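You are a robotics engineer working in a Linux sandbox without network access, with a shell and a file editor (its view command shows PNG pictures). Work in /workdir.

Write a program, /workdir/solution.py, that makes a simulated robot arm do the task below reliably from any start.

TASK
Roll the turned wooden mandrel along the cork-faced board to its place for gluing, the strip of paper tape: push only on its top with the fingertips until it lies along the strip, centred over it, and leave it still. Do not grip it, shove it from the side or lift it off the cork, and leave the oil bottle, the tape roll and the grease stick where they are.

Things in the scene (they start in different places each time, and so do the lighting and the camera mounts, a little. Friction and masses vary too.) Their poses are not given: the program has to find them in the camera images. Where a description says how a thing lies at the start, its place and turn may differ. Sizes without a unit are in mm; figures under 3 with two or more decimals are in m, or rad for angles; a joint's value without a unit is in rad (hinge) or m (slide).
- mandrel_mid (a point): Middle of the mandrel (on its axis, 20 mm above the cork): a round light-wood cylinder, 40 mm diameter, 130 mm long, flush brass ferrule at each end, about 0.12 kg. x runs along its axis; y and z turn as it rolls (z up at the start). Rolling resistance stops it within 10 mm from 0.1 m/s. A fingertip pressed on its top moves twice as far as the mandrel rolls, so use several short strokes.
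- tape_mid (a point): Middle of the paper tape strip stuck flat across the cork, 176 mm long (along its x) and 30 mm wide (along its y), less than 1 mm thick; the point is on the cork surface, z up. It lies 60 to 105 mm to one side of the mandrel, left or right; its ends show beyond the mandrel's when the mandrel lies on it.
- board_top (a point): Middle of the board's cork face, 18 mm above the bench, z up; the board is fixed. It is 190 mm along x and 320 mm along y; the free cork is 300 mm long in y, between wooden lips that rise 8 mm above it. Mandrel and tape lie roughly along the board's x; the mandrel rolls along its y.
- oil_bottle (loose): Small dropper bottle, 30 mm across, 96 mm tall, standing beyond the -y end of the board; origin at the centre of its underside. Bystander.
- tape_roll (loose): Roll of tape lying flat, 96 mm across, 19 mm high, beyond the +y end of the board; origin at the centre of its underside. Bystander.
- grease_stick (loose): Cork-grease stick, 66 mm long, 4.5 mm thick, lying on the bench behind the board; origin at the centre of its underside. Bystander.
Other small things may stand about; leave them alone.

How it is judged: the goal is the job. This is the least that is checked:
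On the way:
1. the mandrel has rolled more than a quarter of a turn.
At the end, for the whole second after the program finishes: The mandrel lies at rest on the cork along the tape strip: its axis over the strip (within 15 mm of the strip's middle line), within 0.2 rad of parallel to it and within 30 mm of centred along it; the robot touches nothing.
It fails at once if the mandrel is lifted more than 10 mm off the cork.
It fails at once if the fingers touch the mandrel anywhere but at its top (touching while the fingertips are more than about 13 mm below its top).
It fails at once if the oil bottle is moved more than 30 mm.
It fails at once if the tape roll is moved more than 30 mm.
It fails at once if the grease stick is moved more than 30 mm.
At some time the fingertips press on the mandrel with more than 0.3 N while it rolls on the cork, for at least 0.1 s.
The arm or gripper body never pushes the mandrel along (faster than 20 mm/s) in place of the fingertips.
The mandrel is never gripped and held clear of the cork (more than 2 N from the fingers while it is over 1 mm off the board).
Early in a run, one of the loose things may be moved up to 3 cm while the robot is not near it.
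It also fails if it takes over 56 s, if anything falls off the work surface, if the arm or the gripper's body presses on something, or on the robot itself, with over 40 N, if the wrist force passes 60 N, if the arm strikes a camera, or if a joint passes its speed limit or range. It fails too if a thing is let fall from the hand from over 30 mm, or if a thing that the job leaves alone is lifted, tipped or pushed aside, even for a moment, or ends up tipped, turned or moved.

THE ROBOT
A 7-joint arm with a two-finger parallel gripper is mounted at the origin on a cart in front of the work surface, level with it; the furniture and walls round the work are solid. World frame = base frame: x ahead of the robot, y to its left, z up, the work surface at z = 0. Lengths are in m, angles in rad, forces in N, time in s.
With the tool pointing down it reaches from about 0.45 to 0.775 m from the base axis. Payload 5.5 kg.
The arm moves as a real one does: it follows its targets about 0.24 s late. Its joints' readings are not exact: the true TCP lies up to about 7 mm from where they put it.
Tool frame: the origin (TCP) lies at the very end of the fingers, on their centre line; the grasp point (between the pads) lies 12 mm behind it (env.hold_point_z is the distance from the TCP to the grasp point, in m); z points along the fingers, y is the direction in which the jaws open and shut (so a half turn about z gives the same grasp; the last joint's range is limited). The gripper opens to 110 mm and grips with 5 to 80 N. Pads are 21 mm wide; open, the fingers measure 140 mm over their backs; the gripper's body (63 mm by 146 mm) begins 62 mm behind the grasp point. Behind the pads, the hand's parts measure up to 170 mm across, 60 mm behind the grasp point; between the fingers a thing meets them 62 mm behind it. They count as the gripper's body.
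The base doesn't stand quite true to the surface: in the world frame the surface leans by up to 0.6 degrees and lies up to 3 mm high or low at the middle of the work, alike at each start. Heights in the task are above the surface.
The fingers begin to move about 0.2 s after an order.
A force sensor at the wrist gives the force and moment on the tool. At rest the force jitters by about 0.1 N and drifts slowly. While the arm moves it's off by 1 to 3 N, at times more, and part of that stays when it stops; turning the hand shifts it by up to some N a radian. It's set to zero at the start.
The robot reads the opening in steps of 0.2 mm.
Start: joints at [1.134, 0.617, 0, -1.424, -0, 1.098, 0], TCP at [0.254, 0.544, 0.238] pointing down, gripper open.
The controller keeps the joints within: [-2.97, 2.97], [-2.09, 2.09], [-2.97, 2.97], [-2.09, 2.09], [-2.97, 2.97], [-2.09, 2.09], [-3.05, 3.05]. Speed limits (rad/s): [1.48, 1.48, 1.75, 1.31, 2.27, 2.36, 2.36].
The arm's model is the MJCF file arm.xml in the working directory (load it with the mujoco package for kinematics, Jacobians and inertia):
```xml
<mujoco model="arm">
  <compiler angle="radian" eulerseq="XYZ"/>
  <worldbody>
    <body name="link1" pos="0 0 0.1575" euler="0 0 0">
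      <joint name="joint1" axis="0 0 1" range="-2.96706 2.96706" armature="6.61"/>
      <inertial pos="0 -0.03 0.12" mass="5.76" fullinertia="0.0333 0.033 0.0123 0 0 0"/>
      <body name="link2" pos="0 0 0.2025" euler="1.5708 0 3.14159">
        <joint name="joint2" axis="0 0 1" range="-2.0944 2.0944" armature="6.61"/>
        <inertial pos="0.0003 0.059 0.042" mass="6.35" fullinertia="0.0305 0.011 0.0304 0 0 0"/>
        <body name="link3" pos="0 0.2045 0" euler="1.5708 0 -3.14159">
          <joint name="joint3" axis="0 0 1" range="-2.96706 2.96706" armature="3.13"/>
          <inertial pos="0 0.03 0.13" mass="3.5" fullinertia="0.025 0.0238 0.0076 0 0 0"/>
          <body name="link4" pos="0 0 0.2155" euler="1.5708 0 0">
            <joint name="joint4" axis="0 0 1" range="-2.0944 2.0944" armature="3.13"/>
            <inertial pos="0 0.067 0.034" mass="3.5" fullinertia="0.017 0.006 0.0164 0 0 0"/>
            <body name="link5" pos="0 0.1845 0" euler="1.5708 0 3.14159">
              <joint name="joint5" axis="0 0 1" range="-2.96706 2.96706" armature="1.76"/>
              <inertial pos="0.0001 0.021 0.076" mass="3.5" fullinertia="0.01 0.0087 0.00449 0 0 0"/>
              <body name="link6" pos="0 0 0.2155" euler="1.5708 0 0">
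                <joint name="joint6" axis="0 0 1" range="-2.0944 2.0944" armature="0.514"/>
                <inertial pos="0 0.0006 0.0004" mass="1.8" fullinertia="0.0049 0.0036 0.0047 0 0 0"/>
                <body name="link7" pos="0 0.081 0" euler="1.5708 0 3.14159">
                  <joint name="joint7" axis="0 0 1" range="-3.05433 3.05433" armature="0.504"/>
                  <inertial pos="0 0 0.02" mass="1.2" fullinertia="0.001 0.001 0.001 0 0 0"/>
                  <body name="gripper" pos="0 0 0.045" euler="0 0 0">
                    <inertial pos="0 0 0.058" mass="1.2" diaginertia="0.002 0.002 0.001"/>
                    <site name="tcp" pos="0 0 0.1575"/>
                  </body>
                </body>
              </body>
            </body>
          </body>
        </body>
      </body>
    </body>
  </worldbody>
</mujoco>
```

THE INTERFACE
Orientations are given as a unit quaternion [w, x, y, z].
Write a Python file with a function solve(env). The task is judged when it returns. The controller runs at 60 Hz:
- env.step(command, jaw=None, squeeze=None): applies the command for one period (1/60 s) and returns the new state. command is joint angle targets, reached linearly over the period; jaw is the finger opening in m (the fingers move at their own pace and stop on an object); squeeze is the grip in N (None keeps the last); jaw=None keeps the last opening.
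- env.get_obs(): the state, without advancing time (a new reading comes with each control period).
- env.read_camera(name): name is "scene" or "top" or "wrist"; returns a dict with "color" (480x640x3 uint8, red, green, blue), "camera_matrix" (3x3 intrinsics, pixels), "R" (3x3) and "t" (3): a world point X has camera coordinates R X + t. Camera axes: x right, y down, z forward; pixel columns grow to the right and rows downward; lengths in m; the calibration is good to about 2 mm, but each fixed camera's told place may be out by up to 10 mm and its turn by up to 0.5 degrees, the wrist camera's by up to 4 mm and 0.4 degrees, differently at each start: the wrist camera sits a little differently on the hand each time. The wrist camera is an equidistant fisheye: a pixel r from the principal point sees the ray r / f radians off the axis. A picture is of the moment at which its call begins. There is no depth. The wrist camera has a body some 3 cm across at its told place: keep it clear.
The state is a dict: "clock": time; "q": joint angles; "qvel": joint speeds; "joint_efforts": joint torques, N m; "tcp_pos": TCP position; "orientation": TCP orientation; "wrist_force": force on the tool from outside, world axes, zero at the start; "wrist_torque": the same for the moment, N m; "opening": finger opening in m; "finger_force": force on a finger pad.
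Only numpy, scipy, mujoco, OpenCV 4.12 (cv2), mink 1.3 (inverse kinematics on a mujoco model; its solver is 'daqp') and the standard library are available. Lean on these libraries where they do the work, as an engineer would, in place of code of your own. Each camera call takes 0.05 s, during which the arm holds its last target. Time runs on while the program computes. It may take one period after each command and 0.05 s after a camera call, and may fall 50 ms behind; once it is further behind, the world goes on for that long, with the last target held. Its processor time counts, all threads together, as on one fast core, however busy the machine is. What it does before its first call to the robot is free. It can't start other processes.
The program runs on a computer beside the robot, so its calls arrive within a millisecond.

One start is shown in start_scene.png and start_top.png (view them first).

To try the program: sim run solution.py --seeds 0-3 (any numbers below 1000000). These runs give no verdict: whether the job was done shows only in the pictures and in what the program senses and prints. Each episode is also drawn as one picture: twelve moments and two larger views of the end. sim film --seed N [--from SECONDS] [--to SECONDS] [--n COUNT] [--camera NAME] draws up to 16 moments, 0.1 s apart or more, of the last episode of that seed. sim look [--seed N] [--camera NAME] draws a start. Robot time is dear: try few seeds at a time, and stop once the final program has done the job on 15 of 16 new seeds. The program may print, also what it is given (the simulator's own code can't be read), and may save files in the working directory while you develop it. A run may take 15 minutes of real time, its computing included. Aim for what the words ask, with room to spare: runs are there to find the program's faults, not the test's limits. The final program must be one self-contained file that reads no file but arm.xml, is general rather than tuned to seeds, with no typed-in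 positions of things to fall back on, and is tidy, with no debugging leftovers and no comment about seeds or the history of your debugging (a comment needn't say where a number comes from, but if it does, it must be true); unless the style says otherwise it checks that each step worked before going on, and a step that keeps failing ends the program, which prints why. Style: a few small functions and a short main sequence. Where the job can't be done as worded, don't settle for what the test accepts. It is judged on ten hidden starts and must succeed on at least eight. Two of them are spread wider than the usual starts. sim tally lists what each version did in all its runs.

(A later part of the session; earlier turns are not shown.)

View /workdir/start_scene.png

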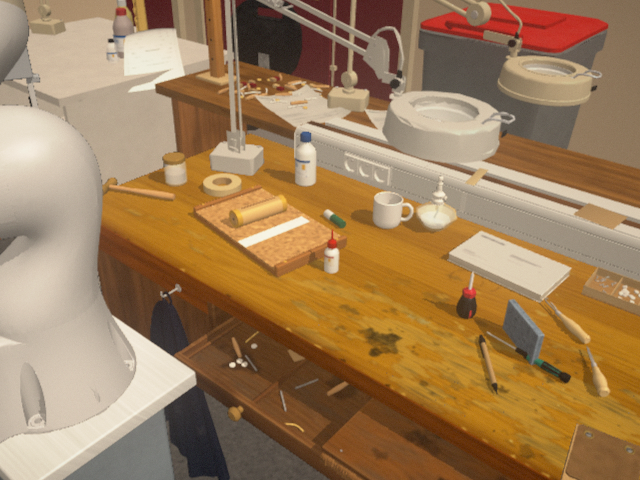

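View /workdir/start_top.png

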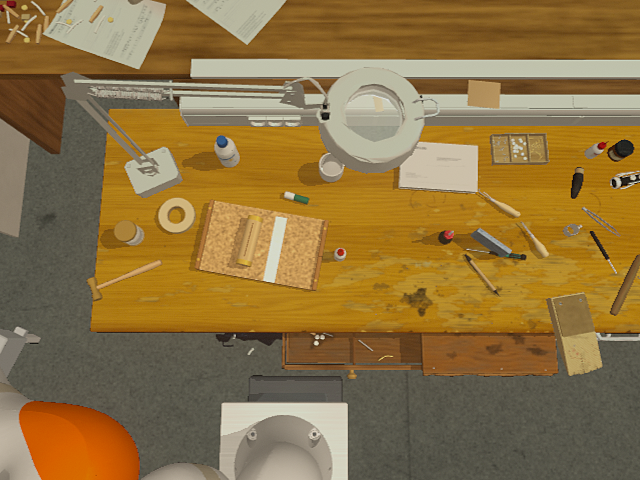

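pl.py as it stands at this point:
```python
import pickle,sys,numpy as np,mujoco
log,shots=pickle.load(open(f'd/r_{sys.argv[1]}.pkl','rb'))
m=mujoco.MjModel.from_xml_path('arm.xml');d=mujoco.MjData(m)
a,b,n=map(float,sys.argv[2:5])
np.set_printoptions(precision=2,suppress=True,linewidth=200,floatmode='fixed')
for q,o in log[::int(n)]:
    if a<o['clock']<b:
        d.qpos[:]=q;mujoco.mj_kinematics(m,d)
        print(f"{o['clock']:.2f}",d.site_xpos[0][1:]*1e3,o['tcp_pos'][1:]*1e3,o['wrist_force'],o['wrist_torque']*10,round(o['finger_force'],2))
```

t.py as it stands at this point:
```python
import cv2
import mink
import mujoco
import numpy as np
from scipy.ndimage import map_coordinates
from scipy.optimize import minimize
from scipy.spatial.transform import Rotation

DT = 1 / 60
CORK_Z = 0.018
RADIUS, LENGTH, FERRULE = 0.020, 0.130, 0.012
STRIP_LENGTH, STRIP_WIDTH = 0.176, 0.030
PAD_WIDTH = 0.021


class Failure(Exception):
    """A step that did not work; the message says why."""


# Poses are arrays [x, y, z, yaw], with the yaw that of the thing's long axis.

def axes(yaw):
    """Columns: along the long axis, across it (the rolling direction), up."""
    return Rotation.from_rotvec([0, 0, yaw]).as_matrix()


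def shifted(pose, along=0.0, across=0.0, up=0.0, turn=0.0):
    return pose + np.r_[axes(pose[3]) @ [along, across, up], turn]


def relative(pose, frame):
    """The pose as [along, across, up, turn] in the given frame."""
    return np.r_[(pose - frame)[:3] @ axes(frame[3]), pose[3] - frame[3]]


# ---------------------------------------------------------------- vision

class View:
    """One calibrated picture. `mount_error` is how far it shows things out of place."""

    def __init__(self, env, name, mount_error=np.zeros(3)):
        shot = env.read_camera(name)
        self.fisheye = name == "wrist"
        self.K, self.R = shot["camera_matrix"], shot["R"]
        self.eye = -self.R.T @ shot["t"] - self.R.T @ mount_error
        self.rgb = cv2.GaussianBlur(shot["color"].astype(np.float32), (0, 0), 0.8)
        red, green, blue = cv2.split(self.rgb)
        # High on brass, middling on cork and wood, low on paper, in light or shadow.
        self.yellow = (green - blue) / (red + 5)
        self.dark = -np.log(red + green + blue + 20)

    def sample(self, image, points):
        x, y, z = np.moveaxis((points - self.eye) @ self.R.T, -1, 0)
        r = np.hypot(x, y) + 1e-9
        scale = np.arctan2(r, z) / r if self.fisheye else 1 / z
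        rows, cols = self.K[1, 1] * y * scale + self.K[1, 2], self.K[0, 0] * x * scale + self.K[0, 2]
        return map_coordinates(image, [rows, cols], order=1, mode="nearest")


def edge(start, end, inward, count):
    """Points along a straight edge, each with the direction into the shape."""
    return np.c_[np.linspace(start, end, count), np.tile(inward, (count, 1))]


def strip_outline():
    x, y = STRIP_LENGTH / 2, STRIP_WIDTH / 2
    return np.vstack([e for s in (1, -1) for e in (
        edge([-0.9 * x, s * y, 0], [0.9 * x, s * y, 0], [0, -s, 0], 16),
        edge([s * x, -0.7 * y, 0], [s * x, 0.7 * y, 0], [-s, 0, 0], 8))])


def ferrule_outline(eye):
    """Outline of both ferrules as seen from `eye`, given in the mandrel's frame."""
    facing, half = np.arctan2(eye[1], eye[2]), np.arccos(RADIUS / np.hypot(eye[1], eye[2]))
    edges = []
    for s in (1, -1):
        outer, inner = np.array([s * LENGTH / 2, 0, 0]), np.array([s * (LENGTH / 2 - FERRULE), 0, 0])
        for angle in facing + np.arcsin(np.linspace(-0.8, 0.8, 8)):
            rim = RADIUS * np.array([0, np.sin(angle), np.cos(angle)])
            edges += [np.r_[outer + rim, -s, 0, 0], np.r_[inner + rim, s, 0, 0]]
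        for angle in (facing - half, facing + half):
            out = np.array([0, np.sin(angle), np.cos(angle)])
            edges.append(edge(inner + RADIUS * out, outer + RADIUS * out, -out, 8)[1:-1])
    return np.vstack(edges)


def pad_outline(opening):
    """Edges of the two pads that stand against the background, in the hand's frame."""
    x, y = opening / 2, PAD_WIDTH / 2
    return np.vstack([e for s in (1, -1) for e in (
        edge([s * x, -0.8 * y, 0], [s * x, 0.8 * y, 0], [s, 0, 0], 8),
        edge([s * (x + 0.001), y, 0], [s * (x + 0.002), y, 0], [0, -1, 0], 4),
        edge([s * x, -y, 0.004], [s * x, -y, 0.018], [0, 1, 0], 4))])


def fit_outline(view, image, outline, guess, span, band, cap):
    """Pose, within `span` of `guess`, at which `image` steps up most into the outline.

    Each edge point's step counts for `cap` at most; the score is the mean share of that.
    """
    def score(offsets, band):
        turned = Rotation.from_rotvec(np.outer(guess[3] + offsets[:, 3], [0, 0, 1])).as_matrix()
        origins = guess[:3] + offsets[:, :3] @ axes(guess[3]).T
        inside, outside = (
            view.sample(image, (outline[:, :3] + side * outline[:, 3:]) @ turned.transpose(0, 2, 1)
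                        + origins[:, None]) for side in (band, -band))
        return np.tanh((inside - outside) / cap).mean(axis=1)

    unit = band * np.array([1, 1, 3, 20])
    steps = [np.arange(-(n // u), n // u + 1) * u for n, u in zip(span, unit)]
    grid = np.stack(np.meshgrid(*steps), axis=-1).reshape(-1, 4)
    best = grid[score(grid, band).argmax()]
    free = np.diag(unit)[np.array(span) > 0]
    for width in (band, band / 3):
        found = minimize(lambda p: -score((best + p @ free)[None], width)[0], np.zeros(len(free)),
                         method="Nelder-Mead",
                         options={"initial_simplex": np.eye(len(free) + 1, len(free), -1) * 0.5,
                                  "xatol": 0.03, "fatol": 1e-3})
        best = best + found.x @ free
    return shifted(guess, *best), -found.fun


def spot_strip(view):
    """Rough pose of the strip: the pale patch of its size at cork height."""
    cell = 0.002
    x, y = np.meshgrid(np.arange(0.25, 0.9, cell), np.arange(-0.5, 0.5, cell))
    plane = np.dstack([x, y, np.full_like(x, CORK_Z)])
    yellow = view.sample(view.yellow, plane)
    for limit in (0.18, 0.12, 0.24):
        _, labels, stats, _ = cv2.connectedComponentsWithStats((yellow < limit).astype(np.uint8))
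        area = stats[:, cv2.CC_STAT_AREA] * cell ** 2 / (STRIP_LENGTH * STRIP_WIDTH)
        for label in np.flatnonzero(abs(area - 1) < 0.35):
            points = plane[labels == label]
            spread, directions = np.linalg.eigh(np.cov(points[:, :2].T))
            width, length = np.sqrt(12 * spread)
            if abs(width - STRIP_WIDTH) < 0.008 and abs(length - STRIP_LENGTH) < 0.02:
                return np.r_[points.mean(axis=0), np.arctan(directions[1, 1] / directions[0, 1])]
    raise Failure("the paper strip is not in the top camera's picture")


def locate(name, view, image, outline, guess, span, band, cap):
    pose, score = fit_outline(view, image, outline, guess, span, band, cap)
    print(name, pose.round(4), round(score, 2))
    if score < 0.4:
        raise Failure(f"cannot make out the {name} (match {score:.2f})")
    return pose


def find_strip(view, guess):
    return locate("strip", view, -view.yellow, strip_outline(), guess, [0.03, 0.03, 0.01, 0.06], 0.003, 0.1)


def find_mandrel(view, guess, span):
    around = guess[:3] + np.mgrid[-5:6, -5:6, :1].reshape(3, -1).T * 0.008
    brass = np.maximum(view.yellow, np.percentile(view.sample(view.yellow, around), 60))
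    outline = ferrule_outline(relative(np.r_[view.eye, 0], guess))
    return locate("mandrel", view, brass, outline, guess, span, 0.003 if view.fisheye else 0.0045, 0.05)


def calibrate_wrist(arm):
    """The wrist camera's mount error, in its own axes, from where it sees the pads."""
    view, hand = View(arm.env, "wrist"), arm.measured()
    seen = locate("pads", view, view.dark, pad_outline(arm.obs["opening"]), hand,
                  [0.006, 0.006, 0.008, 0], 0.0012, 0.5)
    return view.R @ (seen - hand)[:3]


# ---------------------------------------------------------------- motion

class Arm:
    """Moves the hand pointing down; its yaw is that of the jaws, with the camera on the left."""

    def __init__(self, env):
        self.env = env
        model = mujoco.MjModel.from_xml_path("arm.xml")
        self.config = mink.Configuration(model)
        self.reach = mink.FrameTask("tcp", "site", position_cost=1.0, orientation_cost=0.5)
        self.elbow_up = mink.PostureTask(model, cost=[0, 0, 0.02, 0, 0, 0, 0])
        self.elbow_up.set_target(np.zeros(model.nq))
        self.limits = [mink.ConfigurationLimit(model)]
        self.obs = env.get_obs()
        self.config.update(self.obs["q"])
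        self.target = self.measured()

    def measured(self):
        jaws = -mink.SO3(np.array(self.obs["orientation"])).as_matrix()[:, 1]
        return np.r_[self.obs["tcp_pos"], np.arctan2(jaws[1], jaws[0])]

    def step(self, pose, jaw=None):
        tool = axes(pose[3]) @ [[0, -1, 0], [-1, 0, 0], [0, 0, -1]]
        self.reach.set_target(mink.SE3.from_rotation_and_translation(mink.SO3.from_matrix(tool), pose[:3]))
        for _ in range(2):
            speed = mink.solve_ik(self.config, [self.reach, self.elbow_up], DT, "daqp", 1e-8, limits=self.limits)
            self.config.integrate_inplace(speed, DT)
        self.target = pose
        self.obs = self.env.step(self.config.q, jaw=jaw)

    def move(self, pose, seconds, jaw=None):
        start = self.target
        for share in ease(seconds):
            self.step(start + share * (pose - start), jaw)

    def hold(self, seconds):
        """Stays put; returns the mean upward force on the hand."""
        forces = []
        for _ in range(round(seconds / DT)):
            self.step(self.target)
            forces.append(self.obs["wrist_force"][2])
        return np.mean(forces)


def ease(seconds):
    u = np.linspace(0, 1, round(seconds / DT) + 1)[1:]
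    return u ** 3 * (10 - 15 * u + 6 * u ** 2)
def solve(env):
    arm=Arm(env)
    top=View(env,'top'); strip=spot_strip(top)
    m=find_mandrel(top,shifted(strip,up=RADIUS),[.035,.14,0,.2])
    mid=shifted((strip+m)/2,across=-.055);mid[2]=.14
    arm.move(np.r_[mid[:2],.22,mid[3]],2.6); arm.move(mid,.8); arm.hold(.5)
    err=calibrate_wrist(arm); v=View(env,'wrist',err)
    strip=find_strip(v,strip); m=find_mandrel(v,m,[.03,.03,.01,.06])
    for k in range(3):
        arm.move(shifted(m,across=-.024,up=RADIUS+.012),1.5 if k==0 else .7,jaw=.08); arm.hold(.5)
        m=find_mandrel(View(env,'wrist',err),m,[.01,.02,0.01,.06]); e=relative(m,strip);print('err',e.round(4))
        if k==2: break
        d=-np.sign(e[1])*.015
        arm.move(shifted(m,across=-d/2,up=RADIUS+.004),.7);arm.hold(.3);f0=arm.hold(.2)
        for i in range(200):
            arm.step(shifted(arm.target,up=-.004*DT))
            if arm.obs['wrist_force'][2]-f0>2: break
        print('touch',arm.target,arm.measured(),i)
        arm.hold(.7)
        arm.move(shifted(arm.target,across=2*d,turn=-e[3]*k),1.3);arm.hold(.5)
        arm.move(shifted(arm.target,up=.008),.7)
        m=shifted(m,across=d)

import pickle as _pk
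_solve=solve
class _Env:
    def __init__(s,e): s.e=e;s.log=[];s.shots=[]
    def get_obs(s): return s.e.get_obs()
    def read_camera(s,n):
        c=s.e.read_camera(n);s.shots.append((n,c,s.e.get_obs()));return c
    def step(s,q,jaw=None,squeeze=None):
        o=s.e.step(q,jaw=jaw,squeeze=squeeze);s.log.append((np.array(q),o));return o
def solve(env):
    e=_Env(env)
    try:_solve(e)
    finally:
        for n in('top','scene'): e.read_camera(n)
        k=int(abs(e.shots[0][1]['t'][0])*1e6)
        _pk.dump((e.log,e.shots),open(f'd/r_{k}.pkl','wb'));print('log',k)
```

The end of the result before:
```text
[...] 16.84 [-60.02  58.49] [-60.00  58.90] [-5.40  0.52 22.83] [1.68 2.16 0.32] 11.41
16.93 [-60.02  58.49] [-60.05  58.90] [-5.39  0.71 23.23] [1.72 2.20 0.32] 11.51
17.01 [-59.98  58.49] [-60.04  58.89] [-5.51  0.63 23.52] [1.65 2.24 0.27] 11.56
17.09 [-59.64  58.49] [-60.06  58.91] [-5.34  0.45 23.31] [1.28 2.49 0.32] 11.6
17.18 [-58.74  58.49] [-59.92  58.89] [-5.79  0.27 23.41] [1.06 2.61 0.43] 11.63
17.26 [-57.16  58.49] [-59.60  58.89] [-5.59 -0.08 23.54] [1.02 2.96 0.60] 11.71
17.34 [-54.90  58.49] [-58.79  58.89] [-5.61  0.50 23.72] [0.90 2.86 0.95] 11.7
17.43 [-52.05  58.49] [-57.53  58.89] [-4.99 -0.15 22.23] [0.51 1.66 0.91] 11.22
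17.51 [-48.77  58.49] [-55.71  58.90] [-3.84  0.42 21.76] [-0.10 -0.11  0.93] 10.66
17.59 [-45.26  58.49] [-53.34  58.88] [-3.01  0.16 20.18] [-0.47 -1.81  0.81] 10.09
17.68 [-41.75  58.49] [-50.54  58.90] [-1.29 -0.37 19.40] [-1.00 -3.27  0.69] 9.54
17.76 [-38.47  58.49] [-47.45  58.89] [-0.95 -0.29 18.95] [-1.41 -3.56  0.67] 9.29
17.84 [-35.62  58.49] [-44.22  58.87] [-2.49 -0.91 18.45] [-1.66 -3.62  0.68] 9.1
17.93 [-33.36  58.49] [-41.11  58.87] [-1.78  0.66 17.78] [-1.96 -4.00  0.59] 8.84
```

```bash
cd /workdir; cat > solution.py <<'E'
"""Roll the mandrel onto the paper strip with short fingertip strokes on its top.

The top camera finds the strip and the mandrel roughly; the wrist camera, calibrated on the
finger pads, measures them. The jaws stand apart along the mandrel's axis. Each stroke presses
lightly, rolls the mandrel under the flat fingertips, lifts off and is checked by a new look.

Poses are arrays [x, y, z, yaw], with the yaw that of the thing's long axis.
"""
import cv2
import mink
import mujoco
import numpy as np
from scipy.ndimage import map_coordinates
from scipy.optimize import minimize
from scipy.spatial.transform import Rotation

DT = 1 / 60
CORK_Z = 0.018
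RADIUS, LENGTH, FERRULE = 0.020, 0.130, 0.012
STRIP_LENGTH, STRIP_WIDTH = 0.176, 0.030
PAD_WIDTH = 0.021

JAW = 0.080            # both fingertips on the mandrel, wide apart to steer it
MAX_ROLL = 0.016       # per stroke, so that the contact stays on the fingertips' flat
MAX_STEER = 0.04       # turn of the hand per stroke
TOUCH, PRESS, OVERLOAD = 2.5, 9.0, 32.0
PRESS_GAIN = 7e-5      # m/s of descent per newton short of PRESS
TOUCH_SPEED = 0.003
HOVER = 0.010          # fingertips above the mandrel between strokes
CLEAR_Z = 0.14         # fingertips above everything near the board
CENTRED = 0.002
LAST_STROKE_AT = 48.0
TRIES = 3


class Failure(Exception):
    """A step that did not work; the message says why."""


def axes(yaw):
    """Columns: along the long axis, across it (the rolling direction), up."""
    return Rotation.from_rotvec([0, 0, yaw]).as_matrix()


def shifted(pose, along=0.0, across=0.0, up=0.0, turn=0.0):
    return pose + np.r_[axes(pose[3]) @ [along, across, up], turn]


def relative(pose, frame):
    """The pose as [along, across, up, turn] in the given frame."""
    return np.r_[(pose - frame)[:3] @ axes(frame[3]), pose[3] - frame[3]]


def at_height(pose, z):
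    return np.r_[pose[:2], z, pose[3]]


# ---------------------------------------------------------------- vision

class View:
    """One picture. `mount_error` is how far it shows things out of place, in camera axes."""

    def __init__(self, env, name, mount_error=(0, 0, 0)):
        shot = env.read_camera(name)
        self.fisheye = name == "wrist"
        self.K, self.R = shot["camera_matrix"], shot["R"]
        self.eye = -self.R.T @ (shot["t"] + mount_error)
        red, green, blue = cv2.split(cv2.GaussianBlur(shot["color"].astype(np.float32), (0, 0), 0.8))
        # High on brass, middling on cork and wood, low on paper, in light or shadow.
        self.yellow = (green - blue) / (red + 5)
        self.dark = -np.log(red + green + blue + 20)

    def sample(self, image, points):
        """The image's values where the world points appear."""
        x, y, z = np.moveaxis((points - self.eye) @ self.R.T, -1, 0)
        r = np.hypot(x, y) + 1e-9
        scale = np.arctan2(r, z) / r if self.fisheye else 1 / z
        rows = self.K[1, 1] * y * scale + self.K[1, 2]
        cols = self.K[0, 0] * x * scale + self.K[0, 2]
        return map_coordinates(image, [rows, cols], order=1, mode="nearest")


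def edge(start, end, inward, count):
    """Points along a straight edge, each with the direction into the shape."""
    return np.c_[np.linspace(start, end, count), np.tile(inward, (count, 1))]


def strip_outline():
    x, y = STRIP_LENGTH / 2, STRIP_WIDTH / 2
    return np.vstack([e for s in (1, -1) for e in (
        edge([-0.9 * x, s * y, 0], [0.9 * x, s * y, 0], [0, -s, 0], 16),
        edge([s * x, -0.7 * y, 0], [s * x, 0.7 * y, 0], [-s, 0, 0], 8))])


def ferrule_outline(eye):
    """Outline of both ferrules as seen from `eye`, all in the mandrel's frame."""
    facing, half = np.arctan2(eye[1], eye[2]), np.arccos(RADIUS / np.hypot(eye[1], eye[2]))
    edges = []
    for s in (1, -1):
        outer, inner = np.outer([LENGTH / 2, LENGTH / 2 - FERRULE], [s, 0, 0])
        for angle in facing + np.arcsin(np.linspace(-0.8, 0.8, 8)):
            rim = RADIUS * np.array([0, np.sin(angle), np.cos(angle)])
            edges += [np.r_[outer + rim, -s, 0, 0], np.r_[inner + rim, s, 0, 0]]
        for angle in (facing - half, facing + half):
            out = np.array([0, np.sin(angle), np.cos(angle)])
            edges.append(edge(inner + RADIUS * out, outer + RADIUS * out, -out, 8)[1:-1])
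    return np.vstack(edges)


def pad_outline(opening):
    """Edges of the two pads that stand against the background, in the hand's frame."""
    x, y = opening / 2, PAD_WIDTH / 2
    return np.vstack([e for s in (1, -1) for e in (
        edge([s * x, -0.8 * y, 0], [s * x, 0.8 * y, 0], [s, 0, 0], 8),
        edge([s * (x + 0.001), y, 0], [s * (x + 0.002), y, 0], [0, -1, 0], 4),
        edge([s * x, -y, 0.004], [s * x, -y, 0.018], [0, 1, 0], 4))])


def fit_outline(name, view, image, outline, guess, span, band, contrast):
    """The pose near `guess` at which `image` steps up most clearly into the outline.

    The step is taken `band` either side of each edge and saturates at about `contrast`.
    A grid search over +-`span` is refined locally; a coordinate with no span stays fixed.
    """
    def match(offsets, width):
        turns = Rotation.from_rotvec(np.outer(guess[3] + offsets[:, 3], [0, 0, 1])).as_matrix()
        origins = guess[:3] + offsets[:, :3] @ axes(guess[3]).T
        inside, outside = (
            view.sample(image, (outline[:, :3] + side * outline[:, 3:]) @ turns.transpose(0, 2, 1)
                        + origins[:, None]) for side in (width, -width))
        return np.tanh((inside - outside) / contrast).mean(axis=1)

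    unit = band * np.array([1, 1, 3, 20])
    steps = [np.arange(-(s // u), s // u + 1) * u for s, u in zip(span, unit)]
    grid = np.stack(np.meshgrid(*steps), axis=-1).reshape(-1, 4)
    best = grid[match(grid, band).argmax()]
    free = np.diag(unit)[np.array(span) > 0]
    simplex = 0.5 * np.eye(len(free) + 1, len(free), -1)
    for width in (band, band / 3):
        found = minimize(lambda p: -match((best + p @ free)[None], width)[0], simplex[0],
                         method="Nelder-Mead",
                         options={"initial_simplex": simplex, "xatol": 0.03, "fatol": 1e-3})
        best = best + found.x @ free
    if -found.fun < 0.5:
        raise Failure(f"cannot make out the {name} (match {-found.fun:.2f})")
    return shifted(guess, *best)


def find_mandrel(view, guess, span):
    around = guess[:3] + np.mgrid[-5:6, -5:6, :1].reshape(3, -1).T * 0.008
    # Levelling everything less yellow than cork hides the edges of the paper and the fingers.
    brass = np.maximum(view.yellow, np.percentile(view.sample(view.yellow, around), 60))
    outline = ferrule_outline(relative(np.r_[view.eye, 0], guess))
    band = 0.003 if view.fisheye else 0.0045
    return fit_outline("mandrel", view, brass, outline, guess, span, band, 0.05)


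def spot_strip(view):
    """Rough pose of the strip: the pale patch of its size at cork height, within reach."""
    cell = 0.002
    x, y = np.meshgrid(np.arange(0.25, 0.9, cell), np.arange(-0.5, 0.5, cell))
    plane = np.dstack([x, y, np.full_like(x, CORK_Z)])
    yellow = view.sample(view.yellow, plane)
    for limit in (0.18, 0.12, 0.24):
        _, labels, stats, _ = cv2.connectedComponentsWithStats((yellow < limit).astype(np.uint8))
        area = stats[:, cv2.CC_STAT_AREA] * cell ** 2 / (STRIP_LENGTH * STRIP_WIDTH)
        for label in np.flatnonzero(abs(area - 1) < 0.35):
            points = plane[labels == label]
            spread, directions = np.linalg.eigh(np.cov(points[:, :2].T))
            width, length = np.sqrt(12 * spread)
            if abs(width - STRIP_WIDTH) < 0.008 and abs(length - STRIP_LENGTH) < 0.02:
                return np.r_[points.mean(axis=0), np.arctan(directions[1, 1] / directions[0, 1])]
    raise Failure("the top camera does not show the paper strip")


# ---------------------------------------------------------------- motion

def ease(seconds):
    """Minimum-jerk progress from 0 to 1, one value per control period."""
    u = np.linspace(0, 1, round(seconds / DT) + 1)[1:]
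    return u ** 3 * (10 - 15 * u + 6 * u ** 2)


class Arm:
    """Moves the hand pointing down. Its yaw is that of the jaws, with the camera at +across."""

    def __init__(self, env):
        self.env = env
        model = mujoco.MjModel.from_xml_path("arm.xml")
        self.config = mink.Configuration(model)
        self.reach = mink.FrameTask("tcp", "site", position_cost=1.0, orientation_cost=0.5)
        self.elbow_up = mink.PostureTask(model, cost=[0, 0, 0.02, 0, 0, 0, 0])
        self.elbow_up.set_target(np.zeros(model.nq))
        self.limits = [mink.ConfigurationLimit(model, min_distance_from_limits=0.015)]
        self.obs = env.get_obs()
        self.config.update(self.obs["q"])
        self.target = self.measured()
        self.tare = 0.0

    def measured(self):
        jaws = -mink.SO3(np.array(self.obs["orientation"])).as_matrix()[:, 1]
        return np.r_[self.obs["tcp_pos"], np.arctan2(jaws[1], jaws[0])]

    def load(self):
        """Upward force on the hand."""
        return self.obs["wrist_force"][2] - self.tare

    def step(self, pose, jaw=None):
        tool = mink.SO3.from_matrix(axes(pose[3]) @ [[0, -1, 0], [-1, 0, 0], [0, 0, -1]])
        self.reach.set_target(mink.SE3.from_rotation_and_translation(tool, pose[:3]))
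        for _ in range(2):
            speed = mink.solve_ik(self.config, [self.reach, self.elbow_up], DT, "daqp",
                                  damping=1e-8, limits=self.limits)
            self.config.integrate_inplace(speed, DT)
        self.target = pose
        self.obs = self.env.step(self.config.q, jaw=jaw)

    def move(self, pose, seconds, jaw=None):
        start = self.target
        for share in ease(seconds):
            self.step(start + share * (pose - start), jaw)

    def swing(self, pose, seconds):
        """Moves on an arc about the base, which keeps the hand within reach."""
        start, end = (np.r_[np.hypot(p[0], p[1]), np.arctan2(p[1], p[0]), p[2:]]
                      for p in (self.target, pose))
        for share in ease(seconds):
            radius, bearing, z, yaw = start + share * (end - start)
            self.step(np.array([radius * np.cos(bearing), radius * np.sin(bearing), z, yaw]))

    def settle(self):
        """Waits in free space for the hand to reach its target, and zeroes the force."""
        forces = []
        for _ in range(round(1.5 / DT)):
            self.step(self.target)
            forces.append(self.obs["wrist_force"][2])
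            if len(forces) >= 12 and np.linalg.norm((self.measured() - self.target)[:3]) < 0.001:
                self.tare = np.mean(forces[-6:])
                return
        raise Failure(f"the hand does not reach {self.target[:3].round(3)}")

    def touch(self, lowest):
        """Lowers the fingertips until they meet something; False if they do not."""
        while self.target[2] > lowest:
            self.step(shifted(self.target, up=-TOUCH_SPEED * DT))
            if self.load() > TOUCH:
                # The target has run ahead of the lagging arm: take it back to the contact.
                self.step(at_height(self.target, self.measured()[2]))
                return True
        return False

    def press(self, pose, seconds):
        """Moves level to `pose` while the height keeps the force at PRESS."""
        start = self.target
        for share in ease(seconds):
            if self.load() > OVERLOAD:
                raise Failure(f"the fingertips press too hard ({self.load():.0f} N)")
            z = self.target[2] - PRESS_GAIN * (PRESS - self.load()) * DT
            self.step(at_height(start + share * (pose - start), z))


# ---------------------------------------------------------------- the job

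def retried(step, *args):
    for _ in range(TRIES - 1):
        try:
            return step(*args)
        except Failure as why:
            print(f"Trying again: {why}")
    return step(*args)


def survey(env):
    """Rough poses of the strip and the mandrel, from the top camera."""
    view = View(env, "top")
    strip = spot_strip(view)
    return strip, find_mandrel(view, shifted(strip, up=RADIUS), [0.036, 0.145, 0, 0.2])


def calibrate_wrist(arm):
    """The wrist camera's mount error, from where it sees the pads."""
    view, hand = View(arm.env, "wrist"), arm.measured()
    seen = fit_outline("finger pads", view, view.dark, pad_outline(arm.obs["opening"]), hand,
                       [0.006, 0.006, 0.008, 0], 0.0012, 0.5)
    return view.R @ (seen - hand)[:3]


def measure(env, mount_error, strip, mandrel):
    """Close poses of the strip and the mandrel, from one wrist picture."""
    view = View(env, "wrist", mount_error)
    mandrel = find_mandrel(view, mandrel, [0.045, 0.045, 0.01, 0.07])
    strip = fit_outline("strip", view, -view.yellow, strip_outline(),
                        at_height(strip, mandrel[2] - RADIUS), [0.036, 0.036, 0, 0.07], 0.003, 0.1)
    return strip, mandrel


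def look(arm, mount_error, mandrel, top, seconds=0.55):
    """Measures the mandrel from just beyond it, where the fingers do not hide its ferrules."""
    arm.move(at_height(shifted(mandrel, across=-0.025), top + HOVER), seconds, jaw=JAW)
    arm.settle()
    return retried(lambda: find_mandrel(View(arm.env, "wrist", mount_error), mandrel,
                                        [0.01, 0.03, 0.004, 0.07]))


def stroke(arm, mandrel, top, margin, roll, steer):
    """Rolls the mandrel by `roll`. Its `top` is known to within `margin`; returns it as felt."""
    start = shifted(mandrel, across=-roll / 2)
    arm.move(at_height(start, top + margin), 0.65)
    arm.settle()
    if not arm.touch(lowest=top - margin - 0.003):
        raise Failure("the fingertips do not find the mandrel's top")
    end = shifted(start, across=2 * roll, turn=steer)
    arm.press(start, 0.3)
    arm.press(end, 0.5 + 45 * abs(roll))
    arm.press(end, 0.3)
    top = arm.measured()[2]
    arm.move(at_height(end, top + HOVER / 2), 0.35)
    return top


def roll_to_strip(arm, mount_error, strip, mandrel):
    """Strokes until the mandrel is over the strip's middle line; returns its pose."""
    top, margin, misses = mandrel[2] + RADIUS, 0.005, 0
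    mandrel = look(arm, mount_error, mandrel, top + margin, seconds=1.2)
    top = mandrel[2] + RADIUS
    while True:
        _, gap, _, skew = relative(mandrel, strip)
        if abs(gap) < CENTRED:
            return mandrel
        if arm.obs["clock"] > LAST_STROKE_AT:
            raise Failure(f"out of time, {1000 * abs(gap):.0f} mm from the strip's middle line")
        roll = -gap / np.ceil(abs(gap) / MAX_ROLL)
        steer = np.clip(-skew, -MAX_STEER, MAX_STEER) * abs(roll) / MAX_ROLL
        top, margin = stroke(arm, mandrel, top, margin, roll, steer), 0.0015
        before, mandrel = mandrel, look(arm, mount_error, shifted(mandrel, across=roll), top)
        misses = misses + 1 if relative(mandrel, before)[1] / roll < 0.3 else 0
        if misses == TRIES:
            raise Failure("the mandrel does not roll under the fingertips")


def confirm(arm, mount_error, strip, mandrel):
    """Checks with a second look that the mandrel has stayed, along the strip."""
    later = look(arm, mount_error, mandrel, mandrel[2] + RADIUS)
    along, across, _, skew = relative(later, strip)
    place = f"{1000 * across:.1f} mm across, {1000 * along:.1f} mm along, {skew:.3f} rad askew"
    if abs(relative(later, mandrel)[1]) > CENTRED:
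        raise Failure(f"the mandrel is still rolling: {place}")
    if abs(along) > (STRIP_LENGTH - LENGTH) / 2 or abs(skew) > 0.15:
        raise Failure(f"the mandrel is not lined up with the strip: {place}")
    print(f"The mandrel lies on the strip: {place}.")


def solve(env):
    arm = Arm(env)
    try:
        strip, mandrel = retried(survey, env)
        viewpoint = shifted((strip + mandrel) / 2, across=-0.055)
        arm.swing(at_height(viewpoint, arm.target[2]), 2.0)
        arm.move(at_height(viewpoint, CLEAR_Z), 0.8)
        arm.settle()
        mount_error = retried(calibrate_wrist, arm)
        strip, mandrel = retried(measure, env, mount_error, strip, mandrel)
        mandrel = roll_to_strip(arm, mount_error, strip, mandrel)
        confirm(arm, mount_error, strip, mandrel)
    except Failure as why:
        print(f"Stopped: {why}")
    arm.move(at_height(arm.target, max(arm.target[2], CLEAR_Z)), 1.0)
E
cat > wrap2.py <<'E'

_stroke=stroke
def stroke(arm,m,top,margin,roll,steer):
    n=len(arm.env.log); r=_stroke(arm,m,top,margin,roll,steer)
    f=np.array([o['wrist_force'][2]-arm.tare for q,o in arm.env.log[n:]])
    g=f[-21-18-round((.5+45*abs(roll))*60)+10:-21]
    print(f"  t={arm.obs['clock']:.1f} roll {roll*1e3:.1f} steer {steer:.3f} top {top*1e3:.1f}->{r*1e3:.1f} peak {f.max():.1f} rolling {g.min():.1f}..{g.max():.1f}",end=' ')
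    return r
_look=look;_S=[]
def look(*a,**k):
    m=_look(*a,**k); print('err',(relative(m,_S[-1])*1e3).round(1));return m
_measure=measure
def measure(e,err,s,m):
    r=_measure(e,err,s,m);_S.append(r[0]);print('top',s.round(3),(relative(m,s)*1e3).round(1),'wrist',(relative(r[1],r[0])*1e3).round(1),'mount',(err*1e3).round(1));return r
E
cat solution.py wrap2.py wrap.py > t.py; sim run t.py --seeds 1-3
```

```text
seed 1: ran (33.13 s, 0.23 s of it while the program computed)
  peaks (forces smoothed over 0.04 s; joint_speed as a share of its limit): {'wrist_N': 8.52, 'joint_speed': 0.75}
  printed:
    top [ 0.531 -0.041  0.018  0.224] [ 1.5 79.6 20.  35.4] wrist [ 1.4 79.7 20.  37.1] mount [-1.6  0.9  0.2]
    err [ 0.3 79.9 19.4 31.5]
      t=10.3 roll -16.0 steer -0.031 top 59.4->59.0 peak 8.7 rolling 3.6..8.7 err [ 0.9 63.1 19.9 37.3]
      t=15.0 roll -15.8 steer -0.037 top 59.0->59.1 peak 9.1 rolling 3.7..9.1 err [ 1.8 46.6 19.8 33.8]
      t=19.7 roll -15.5 steer -0.033 top 59.1->59.2 peak 8.5 rolling 3.8..8.5 err [ 2.6 30.4 19.4 33.5]
      t=24.4 roll -15.2 steer -0.032 top 59.2->59.3 peak 8.4 rolling 3.2..8.4 err [ 3.3 14.2 19.5 36.7]
      t=29.0 roll -14.2 steer -0.033 top 59.3->59.4 peak 8.7 rolling 3.2..8.7 err [ 4.3 -0.9 19.8 38. ]
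    err [ 4.2 -0.8 19.5 37.9]
    The mandrel lies on the strip: -0.8 mm across, 4.2 mm along, 0.038 rad askew.
    log 62636
seed 2: ran (37.91 s, 0.23 s of it while the program computed)
  peaks (forces smoothed over 0.04 s; joint_speed as a share of its limit): {'wrist_N': 8.6, 'joint_speed': 0.78}
  printed:
    top [ 0.49  -0.073  0.018 -0.205] [ 8.  93.6 20.  13. ] wrist [ 8.3 92.2 20.  11.4] mount [1.7 2.2 0.7]
    err [ 6.6 92.2 19.7  6.9]
      t=10.2 roll -15.4 steer -0.007 top 59.4->59.1 peak 8.2 rolling 3.3..8.2 err [ 8.1 77.9 23.2  6.7]
      t=15.0 roll -15.6 steer -0.007 top 59.1->59.1 peak 8.5 rolling 3.5..8.3 err [ 6.8 61.1 19.7  4.6]
      t=19.7 roll -15.3 steer -0.004 top 59.1->59.2 peak 8.2 rolling 3.7..8.2 err [ 6.9 45.9 19.8  5.4]
      t=24.4 roll -15.3 steer -0.005 top 59.2->59.3 peak 8.1 rolling 3.0..8.0 err [ 7.1 30.5 19.7  4.7]
      t=29.1 roll -15.3 steer -0.004 top 59.3->59.3 peak 8.3 rolling 3.8..8.2 err [ 7.2 15.1 19.8  5.9]
      t=33.8 roll -15.1 steer -0.006 top 59.3->59.4 peak 8.4 rolling 3.3..8.3 err [ 7.3 -0.3 19.8  5. ]
    err [ 8.8  0.8 23.   4.5]
    The mandrel lies on the strip: 0.8 mm across, 8.8 mm along, 0.005 rad askew.
    log 54938
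seed 3: ran (33.25 s, 0.22 s of it while the program computed)
  peaks (forces smoothed over 0.04 s; joint_speed as a share of its limit): {'wrist_N': 9.1, 'joint_speed': 0.79}
  printed:
    top [0.487 0.009 0.018 0.045] [ -6.9 -75.4  20.  -22.9] wrist [ -7.  -74.5  20.  -16.5] mount [ 1.3 -0.5 -1.8]
    err [ -7.2 -75.   19.8 -17.8]
      t=10.2 roll 15.0 steer 0.017 top 60.1->59.2 peak 8.1 rolling 3.4..8.1 err [ -6.7 -59.8  19.7  -7.8]
      t=14.9 roll 15.0 steer 0.007 top 59.2->59.1 peak 8.2 rolling 3.9..8.0 err [ -6.5 -44.9  19.5  -5.6]
      t=19.6 roll 15.0 steer 0.005 top 59.1->59.0 peak 8.1 rolling 3.6..8.1 err [ -6.1 -30.1  19.2  -1.5]
      t=24.3 roll 15.1 steer 0.001 top 59.0->58.9 peak 8.5 rolling 3.8..8.4 err [ -6.  -15.1  19.   -3. ]
      t=29.0 roll 15.1 steer 0.003 top 58.9->58.8 peak 8.7 rolling 3.7..8.4 err [-5.8  0.1 18.9  0.6]
    err [-5.7  0.1 18.7  2.9]
    The mandrel lies on the strip: 0.1 mm across, -5.7 mm along, 0.003 rad askew.
    log 69435
seed 1 drawn, picture: /workdir/pics/film_15_1.png
seed 2 drawn, picture: /workdir/pics/film_15_2.png
seed 3 drawn, picture: /workdir/pics/film_15_3.png
3 run
```

View /workdir/pics/film_15_1.png

```bash
cd /workdir; python pl.py 62636 12 15 6; python pl.py 69435 12 15 6; python - <<'E'
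import pickle,cv2,numpy as np
r=[]
for k,idx in((54938,(3,4,-3)),(62636,(2,-4,-3))):
    log,sh=pickle.load(open(f'd/r_{k}.pkl','rb'))
    r.append(np.hstack([sh[i+1 if i>0 else i][1]['color'] for i in idx]))
cv2.imwrite('m.png',np.vstack(r)[...,::-1])
E
```

View /workdir/m.png

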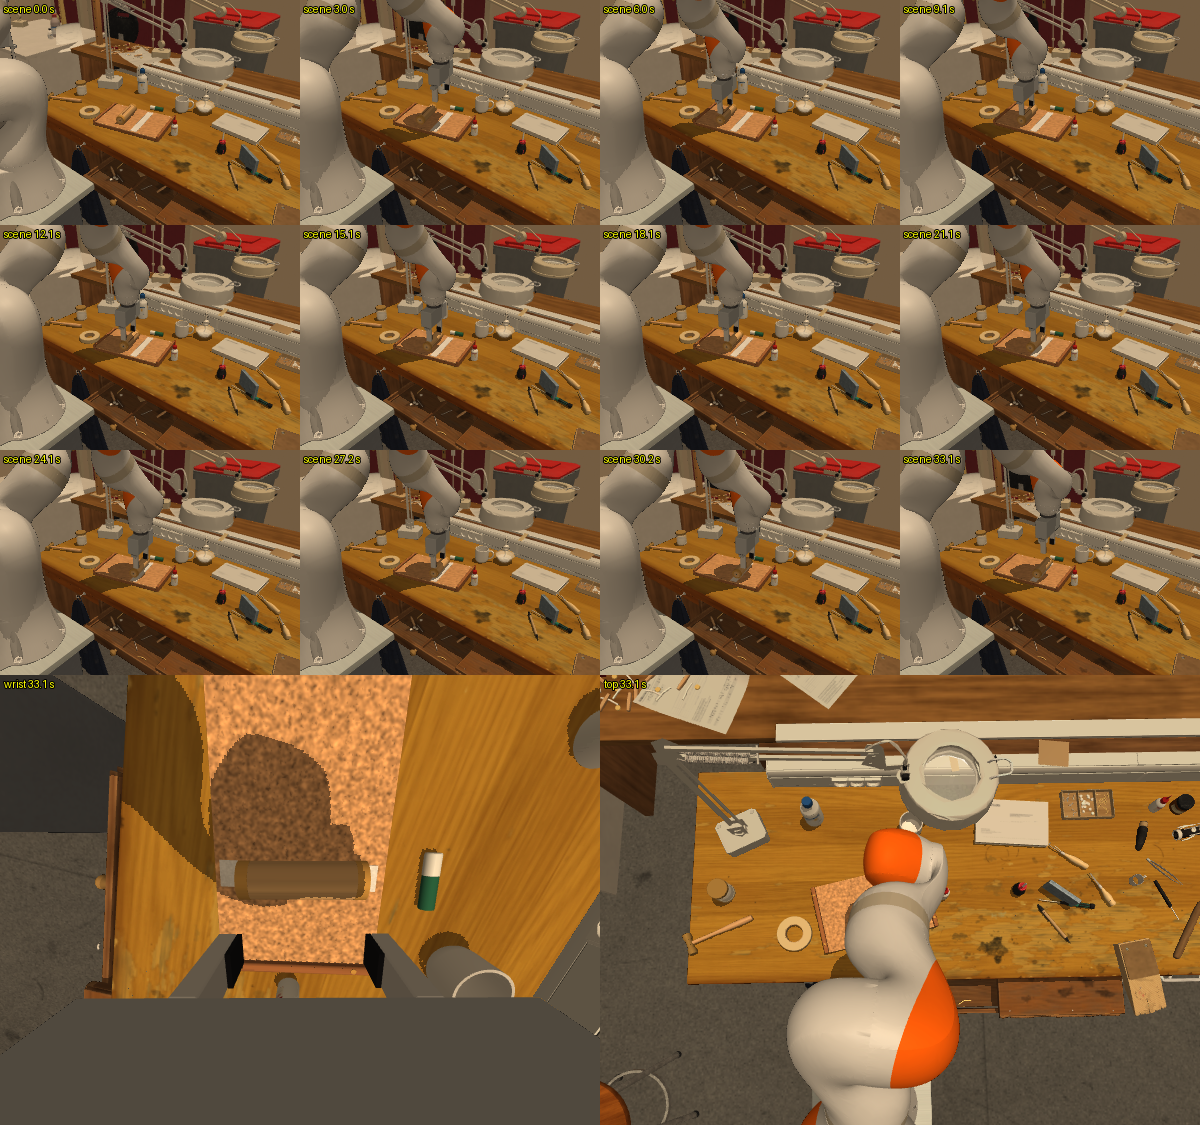

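```text
12.05 [12.11 60.48] [10.06 61.05] [ 0.65  0.43 -0.01] [ 0.10 -0.15  0.04] 0.0
12.15 [12.11 60.48] [11.11 60.75] [ 0.30  0.59 -0.24] [ 0.08 -0.07  0.05] 0.0
12.25 [12.11 60.23] [11.61 60.61] [0.49 0.68 0.06] [ 0.06 -0.09  0.07] 0.0
12.35 [12.11 59.93] [11.87 60.43] [0.62 0.18 0.07] [-0.02 -0.08 -0.05] 0.0
12.45 [12.11 59.63] [12.00 60.22] [0.47 0.27 0.47] [-0.07 -0.09  0.04] 0.0
12.55 [12.11 59.33] [12.09 59.97] [0.45 0.47 0.45] [-0.06 -0.10  0.04] 0.0
12.65 [12.11 59.03] [12.06 59.70] [0.42 0.58 0.51] [-0.02 -0.10  0.04] 0.0
12.75 [12.11 58.73] [12.11 59.42] [0.06 0.20 0.33] [-0.08 -0.13  0.12] 0.0
12.85 [12.11 59.23] [12.09 59.17] [-0.08  0.56  4.28] [-0.14 -0.77 -0.02] 1.96
12.95 [12.11 59.20] [12.07 59.15] [-0.71  0.45  4.67] [-0.27 -0.30  0.00] 1.99
13.05 [12.11 59.17] [12.08 59.19] [-0.69  0.21  3.50] [-0.35  0.02  0.01] 1.54
13.15 [12.10 59.13] [12.09 59.20] [-0.66  0.16  2.89] [-0.35  0.15 -0.03] 1.35
13.25 [11.87 59.09] [12.10 59.20] [-0.51  0.31  3.07] [-0.24  0.26  0.11] 1.39
13.35 [10.80 59.05] [11.96 59.18] [-0.44  0.57  3.36] [-0.17  0.29  0.02] 1.57
13.45 [ 8.59 59.02] [11.50 59.17] [-0.81 -0.10  3.82] [-0.09  0.20  0.05] 1.81
13.55 [ 5.24 58.98] [10.33 59.15] [-0.71  0.76  4.53] [ 0.06 -0.06  0.10] 2.09
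13.65 [ 1.03 58.96] [ 8.25 59.13] [-0.00  0.68  4.48] [ 0.30 -0.62  0.11] 2.37
13.75 [-3.63 58.93] [ 5.23 59.12] [0.30 0.42 5.61] [ 0.41 -1.23  0.28] 2.65
13.85 [-8.25 58.90] [ 1.52 59.13] [0.32 1.05 4.73] [ 0.64 -1.97  0.31] 2.93
13.95 [-12.35  58.89] [-2.66 59.11] [-0.39  1.08  6.15] [ 1.01 -2.68  0.28] 3.2
14.05 [-15.51  58.87] [-6.80 59.13] [0.59 0.08 7.49] [ 1.17 -3.37  0.45] 3.44
14.15 [-17.53  58.86] [-10.63  59.13] [1.44 0.63 7.60] [ 1.48 -3.89  0.41] 3.64
14.25 [-18.43  58.86] [-13.68  59.13] [0.74 0.30 8.73] [ 1.67 -4.30  0.46] 3.8
14.35 [-18.58  58.85] [-15.85  59.14] [0.72 0.49 8.12] [ 1.82 -4.51  0.33] 3.89
14.45 [-18.58  58.85] [-17.19  59.12] [0.14 1.13 7.83] [ 2.05 -4.81  0.41] 3.96
14.55 [-18.58  58.84] [-17.83  59.11] [0.68 1.01 7.96] [ 2.20 -4.81  0.30] 4.0
14.65 [-18.58  58.84] [-18.22  59.13] [0.94 0.57 8.05] [ 2.18 -4.85  0.45] 4.05
14.75 [-18.58  59.60] [-18.38  59.14] [1.17 0.70 7.53] [ 2.11 -4.89  0.39] 3.88
14.85 [-18.58  62.18] [-18.49  59.38] [1.39 1.00 1.41] [ 0.80 -2.93 -0.01] 0.55
14.95 [-18.58  64.01] [-18.52  60.36] [-0.03  0.25 -0.49] [ 0.01 -0.06 -0.02] 0.0
12.03 [-55.10  60.72] [-56.41  61.37] [-0.17 -0.10 -0.42] [ 0.10 -0.11  0.05] 0.0
12.12 [-55.10  60.62] [-55.74  61.02] [-0.25 -0.01 -0.10] [ 0.06 -0.08  0.01] 0.0
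12.22 [-55.10  60.32] [-55.42  60.83] [-0.31  0.04  0.01] [-0.02 -0.09 -0.08] 0.0
12.32 [-55.10  60.02] [-55.25  60.60] [ 0.09 -0.10 -0.27] [-0.00 -0.10 -0.04] 0.0
12.43 [-55.10  59.72] [-55.19  60.34] [-0.06 -0.39 -0.25] [-0.04 -0.10 -0.11] 0.0
12.53 [-55.10  59.42] [-55.13  60.08] [-0.37 -0.22 -0.12] [-0.03 -0.09  0.02] 0.0
12.62 [-55.10  59.12] [-55.13  59.80] [-0.26 -0.50 -0.25] [ 0.05 -0.11 -0.06] 0.0
12.72 [-55.10  58.82] [-55.12  59.51] [-0.05  0.17  0.09] [-0.03 -0.27 -0.03] 0.2
12.82 [-55.10  59.36] [-55.12  59.29] [-0.97 -0.17  5.15] [ 0.41 -0.82  0.04] 2.66
12.93 [-55.10  59.34] [-55.11  59.30] [-1.17 -0.16  4.20] [ 0.41 -0.36  0.04] 2.35
13.03 [-55.10  59.31] [-55.12  59.33] [-0.87 -0.10  3.50] [ 0.26 -0.00  0.06] 1.88
13.12 [-55.10  59.27] [-55.11  59.35] [-1.36 -0.21  3.22] [0.23 0.14 0.07] 1.69
13.22 [-54.73  59.23] [-55.11  59.34] [-1.17 -0.08  3.44] [0.11 0.18 0.08] 1.73
13.32 [-53.37  59.20] [-54.97  59.35] [-1.25 -0.05  3.78] [ 0.10 -0.02 -0.01] 1.91
13.43 [-50.78  59.16] [-54.32  59.32] [-1.45 -0.46  4.45] [-0.05 -0.23 -0.01] 2.13
13.53 [-47.05  59.13] [-52.87  59.29] [-1.15 -0.82  3.88] [-0.08  0.01  0.02] 2.39
13.62 [-42.54  59.10] [-50.50  59.27] [-1.57 -1.33  4.50] [-0.19  0.50  0.01] 2.66
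13.72 [-37.76  59.08] [-47.18  59.25] [-2.48 -0.57  5.22] [-0.29  1.06 -0.11] 2.93
13.82 [-33.26  59.06] [-43.17  59.21] [-2.07 -1.48  6.44] [-0.36  1.72 -0.09] 3.17
13.93 [-29.53  59.04] [-38.94  59.19] [-2.87 -0.15  6.00] [-0.47  2.31 -0.16] 3.37
14.03 [-26.93  59.03] [-34.88  59.16] [-4.28  0.24  7.22] [-0.64  2.88 -0.21] 3.54
14.12 [-25.57  59.02] [-31.40  59.15] [-4.04  0.38  6.81] [-0.63  2.44 -0.34] 3.5
14.22 [-25.21  59.01] [-28.74  59.14] [-2.79 -0.63  7.03] [-0.65  2.26 -0.33] 3.58
14.32 [-25.20  59.00] [-27.08  59.13] [-3.04 -0.10  6.79] [-0.78  2.35 -0.36] 3.62
14.43 [-25.20  58.98] [-26.16  59.12] [-2.85 -0.13  7.22] [-0.93  2.59 -0.37] 3.75
14.53 [-25.20  58.98] [-25.68  59.11] [-3.01 -0.02  7.11] [-0.91  2.74 -0.46] 3.9
14.62 [-25.20  59.23] [-25.45  59.11] [-3.34 -0.42  7.75] [-1.08  2.84 -0.44] 4.0
14.72 [-25.20  61.32] [-25.32  59.24] [-2.05 -0.17  3.15] [-0.37  1.45 -0.22] 1.73
14.82 [-25.20  63.65] [-25.25  59.99] [-0.37  0.00 -0.35] [ 0.01  0.08 -0.10] 0.0
14.93 [-25.21  64.12] [-25.22  61.42] [-0.58 -0.30 -0.29] [-0.10 -0.16  0.02] 0.0
```

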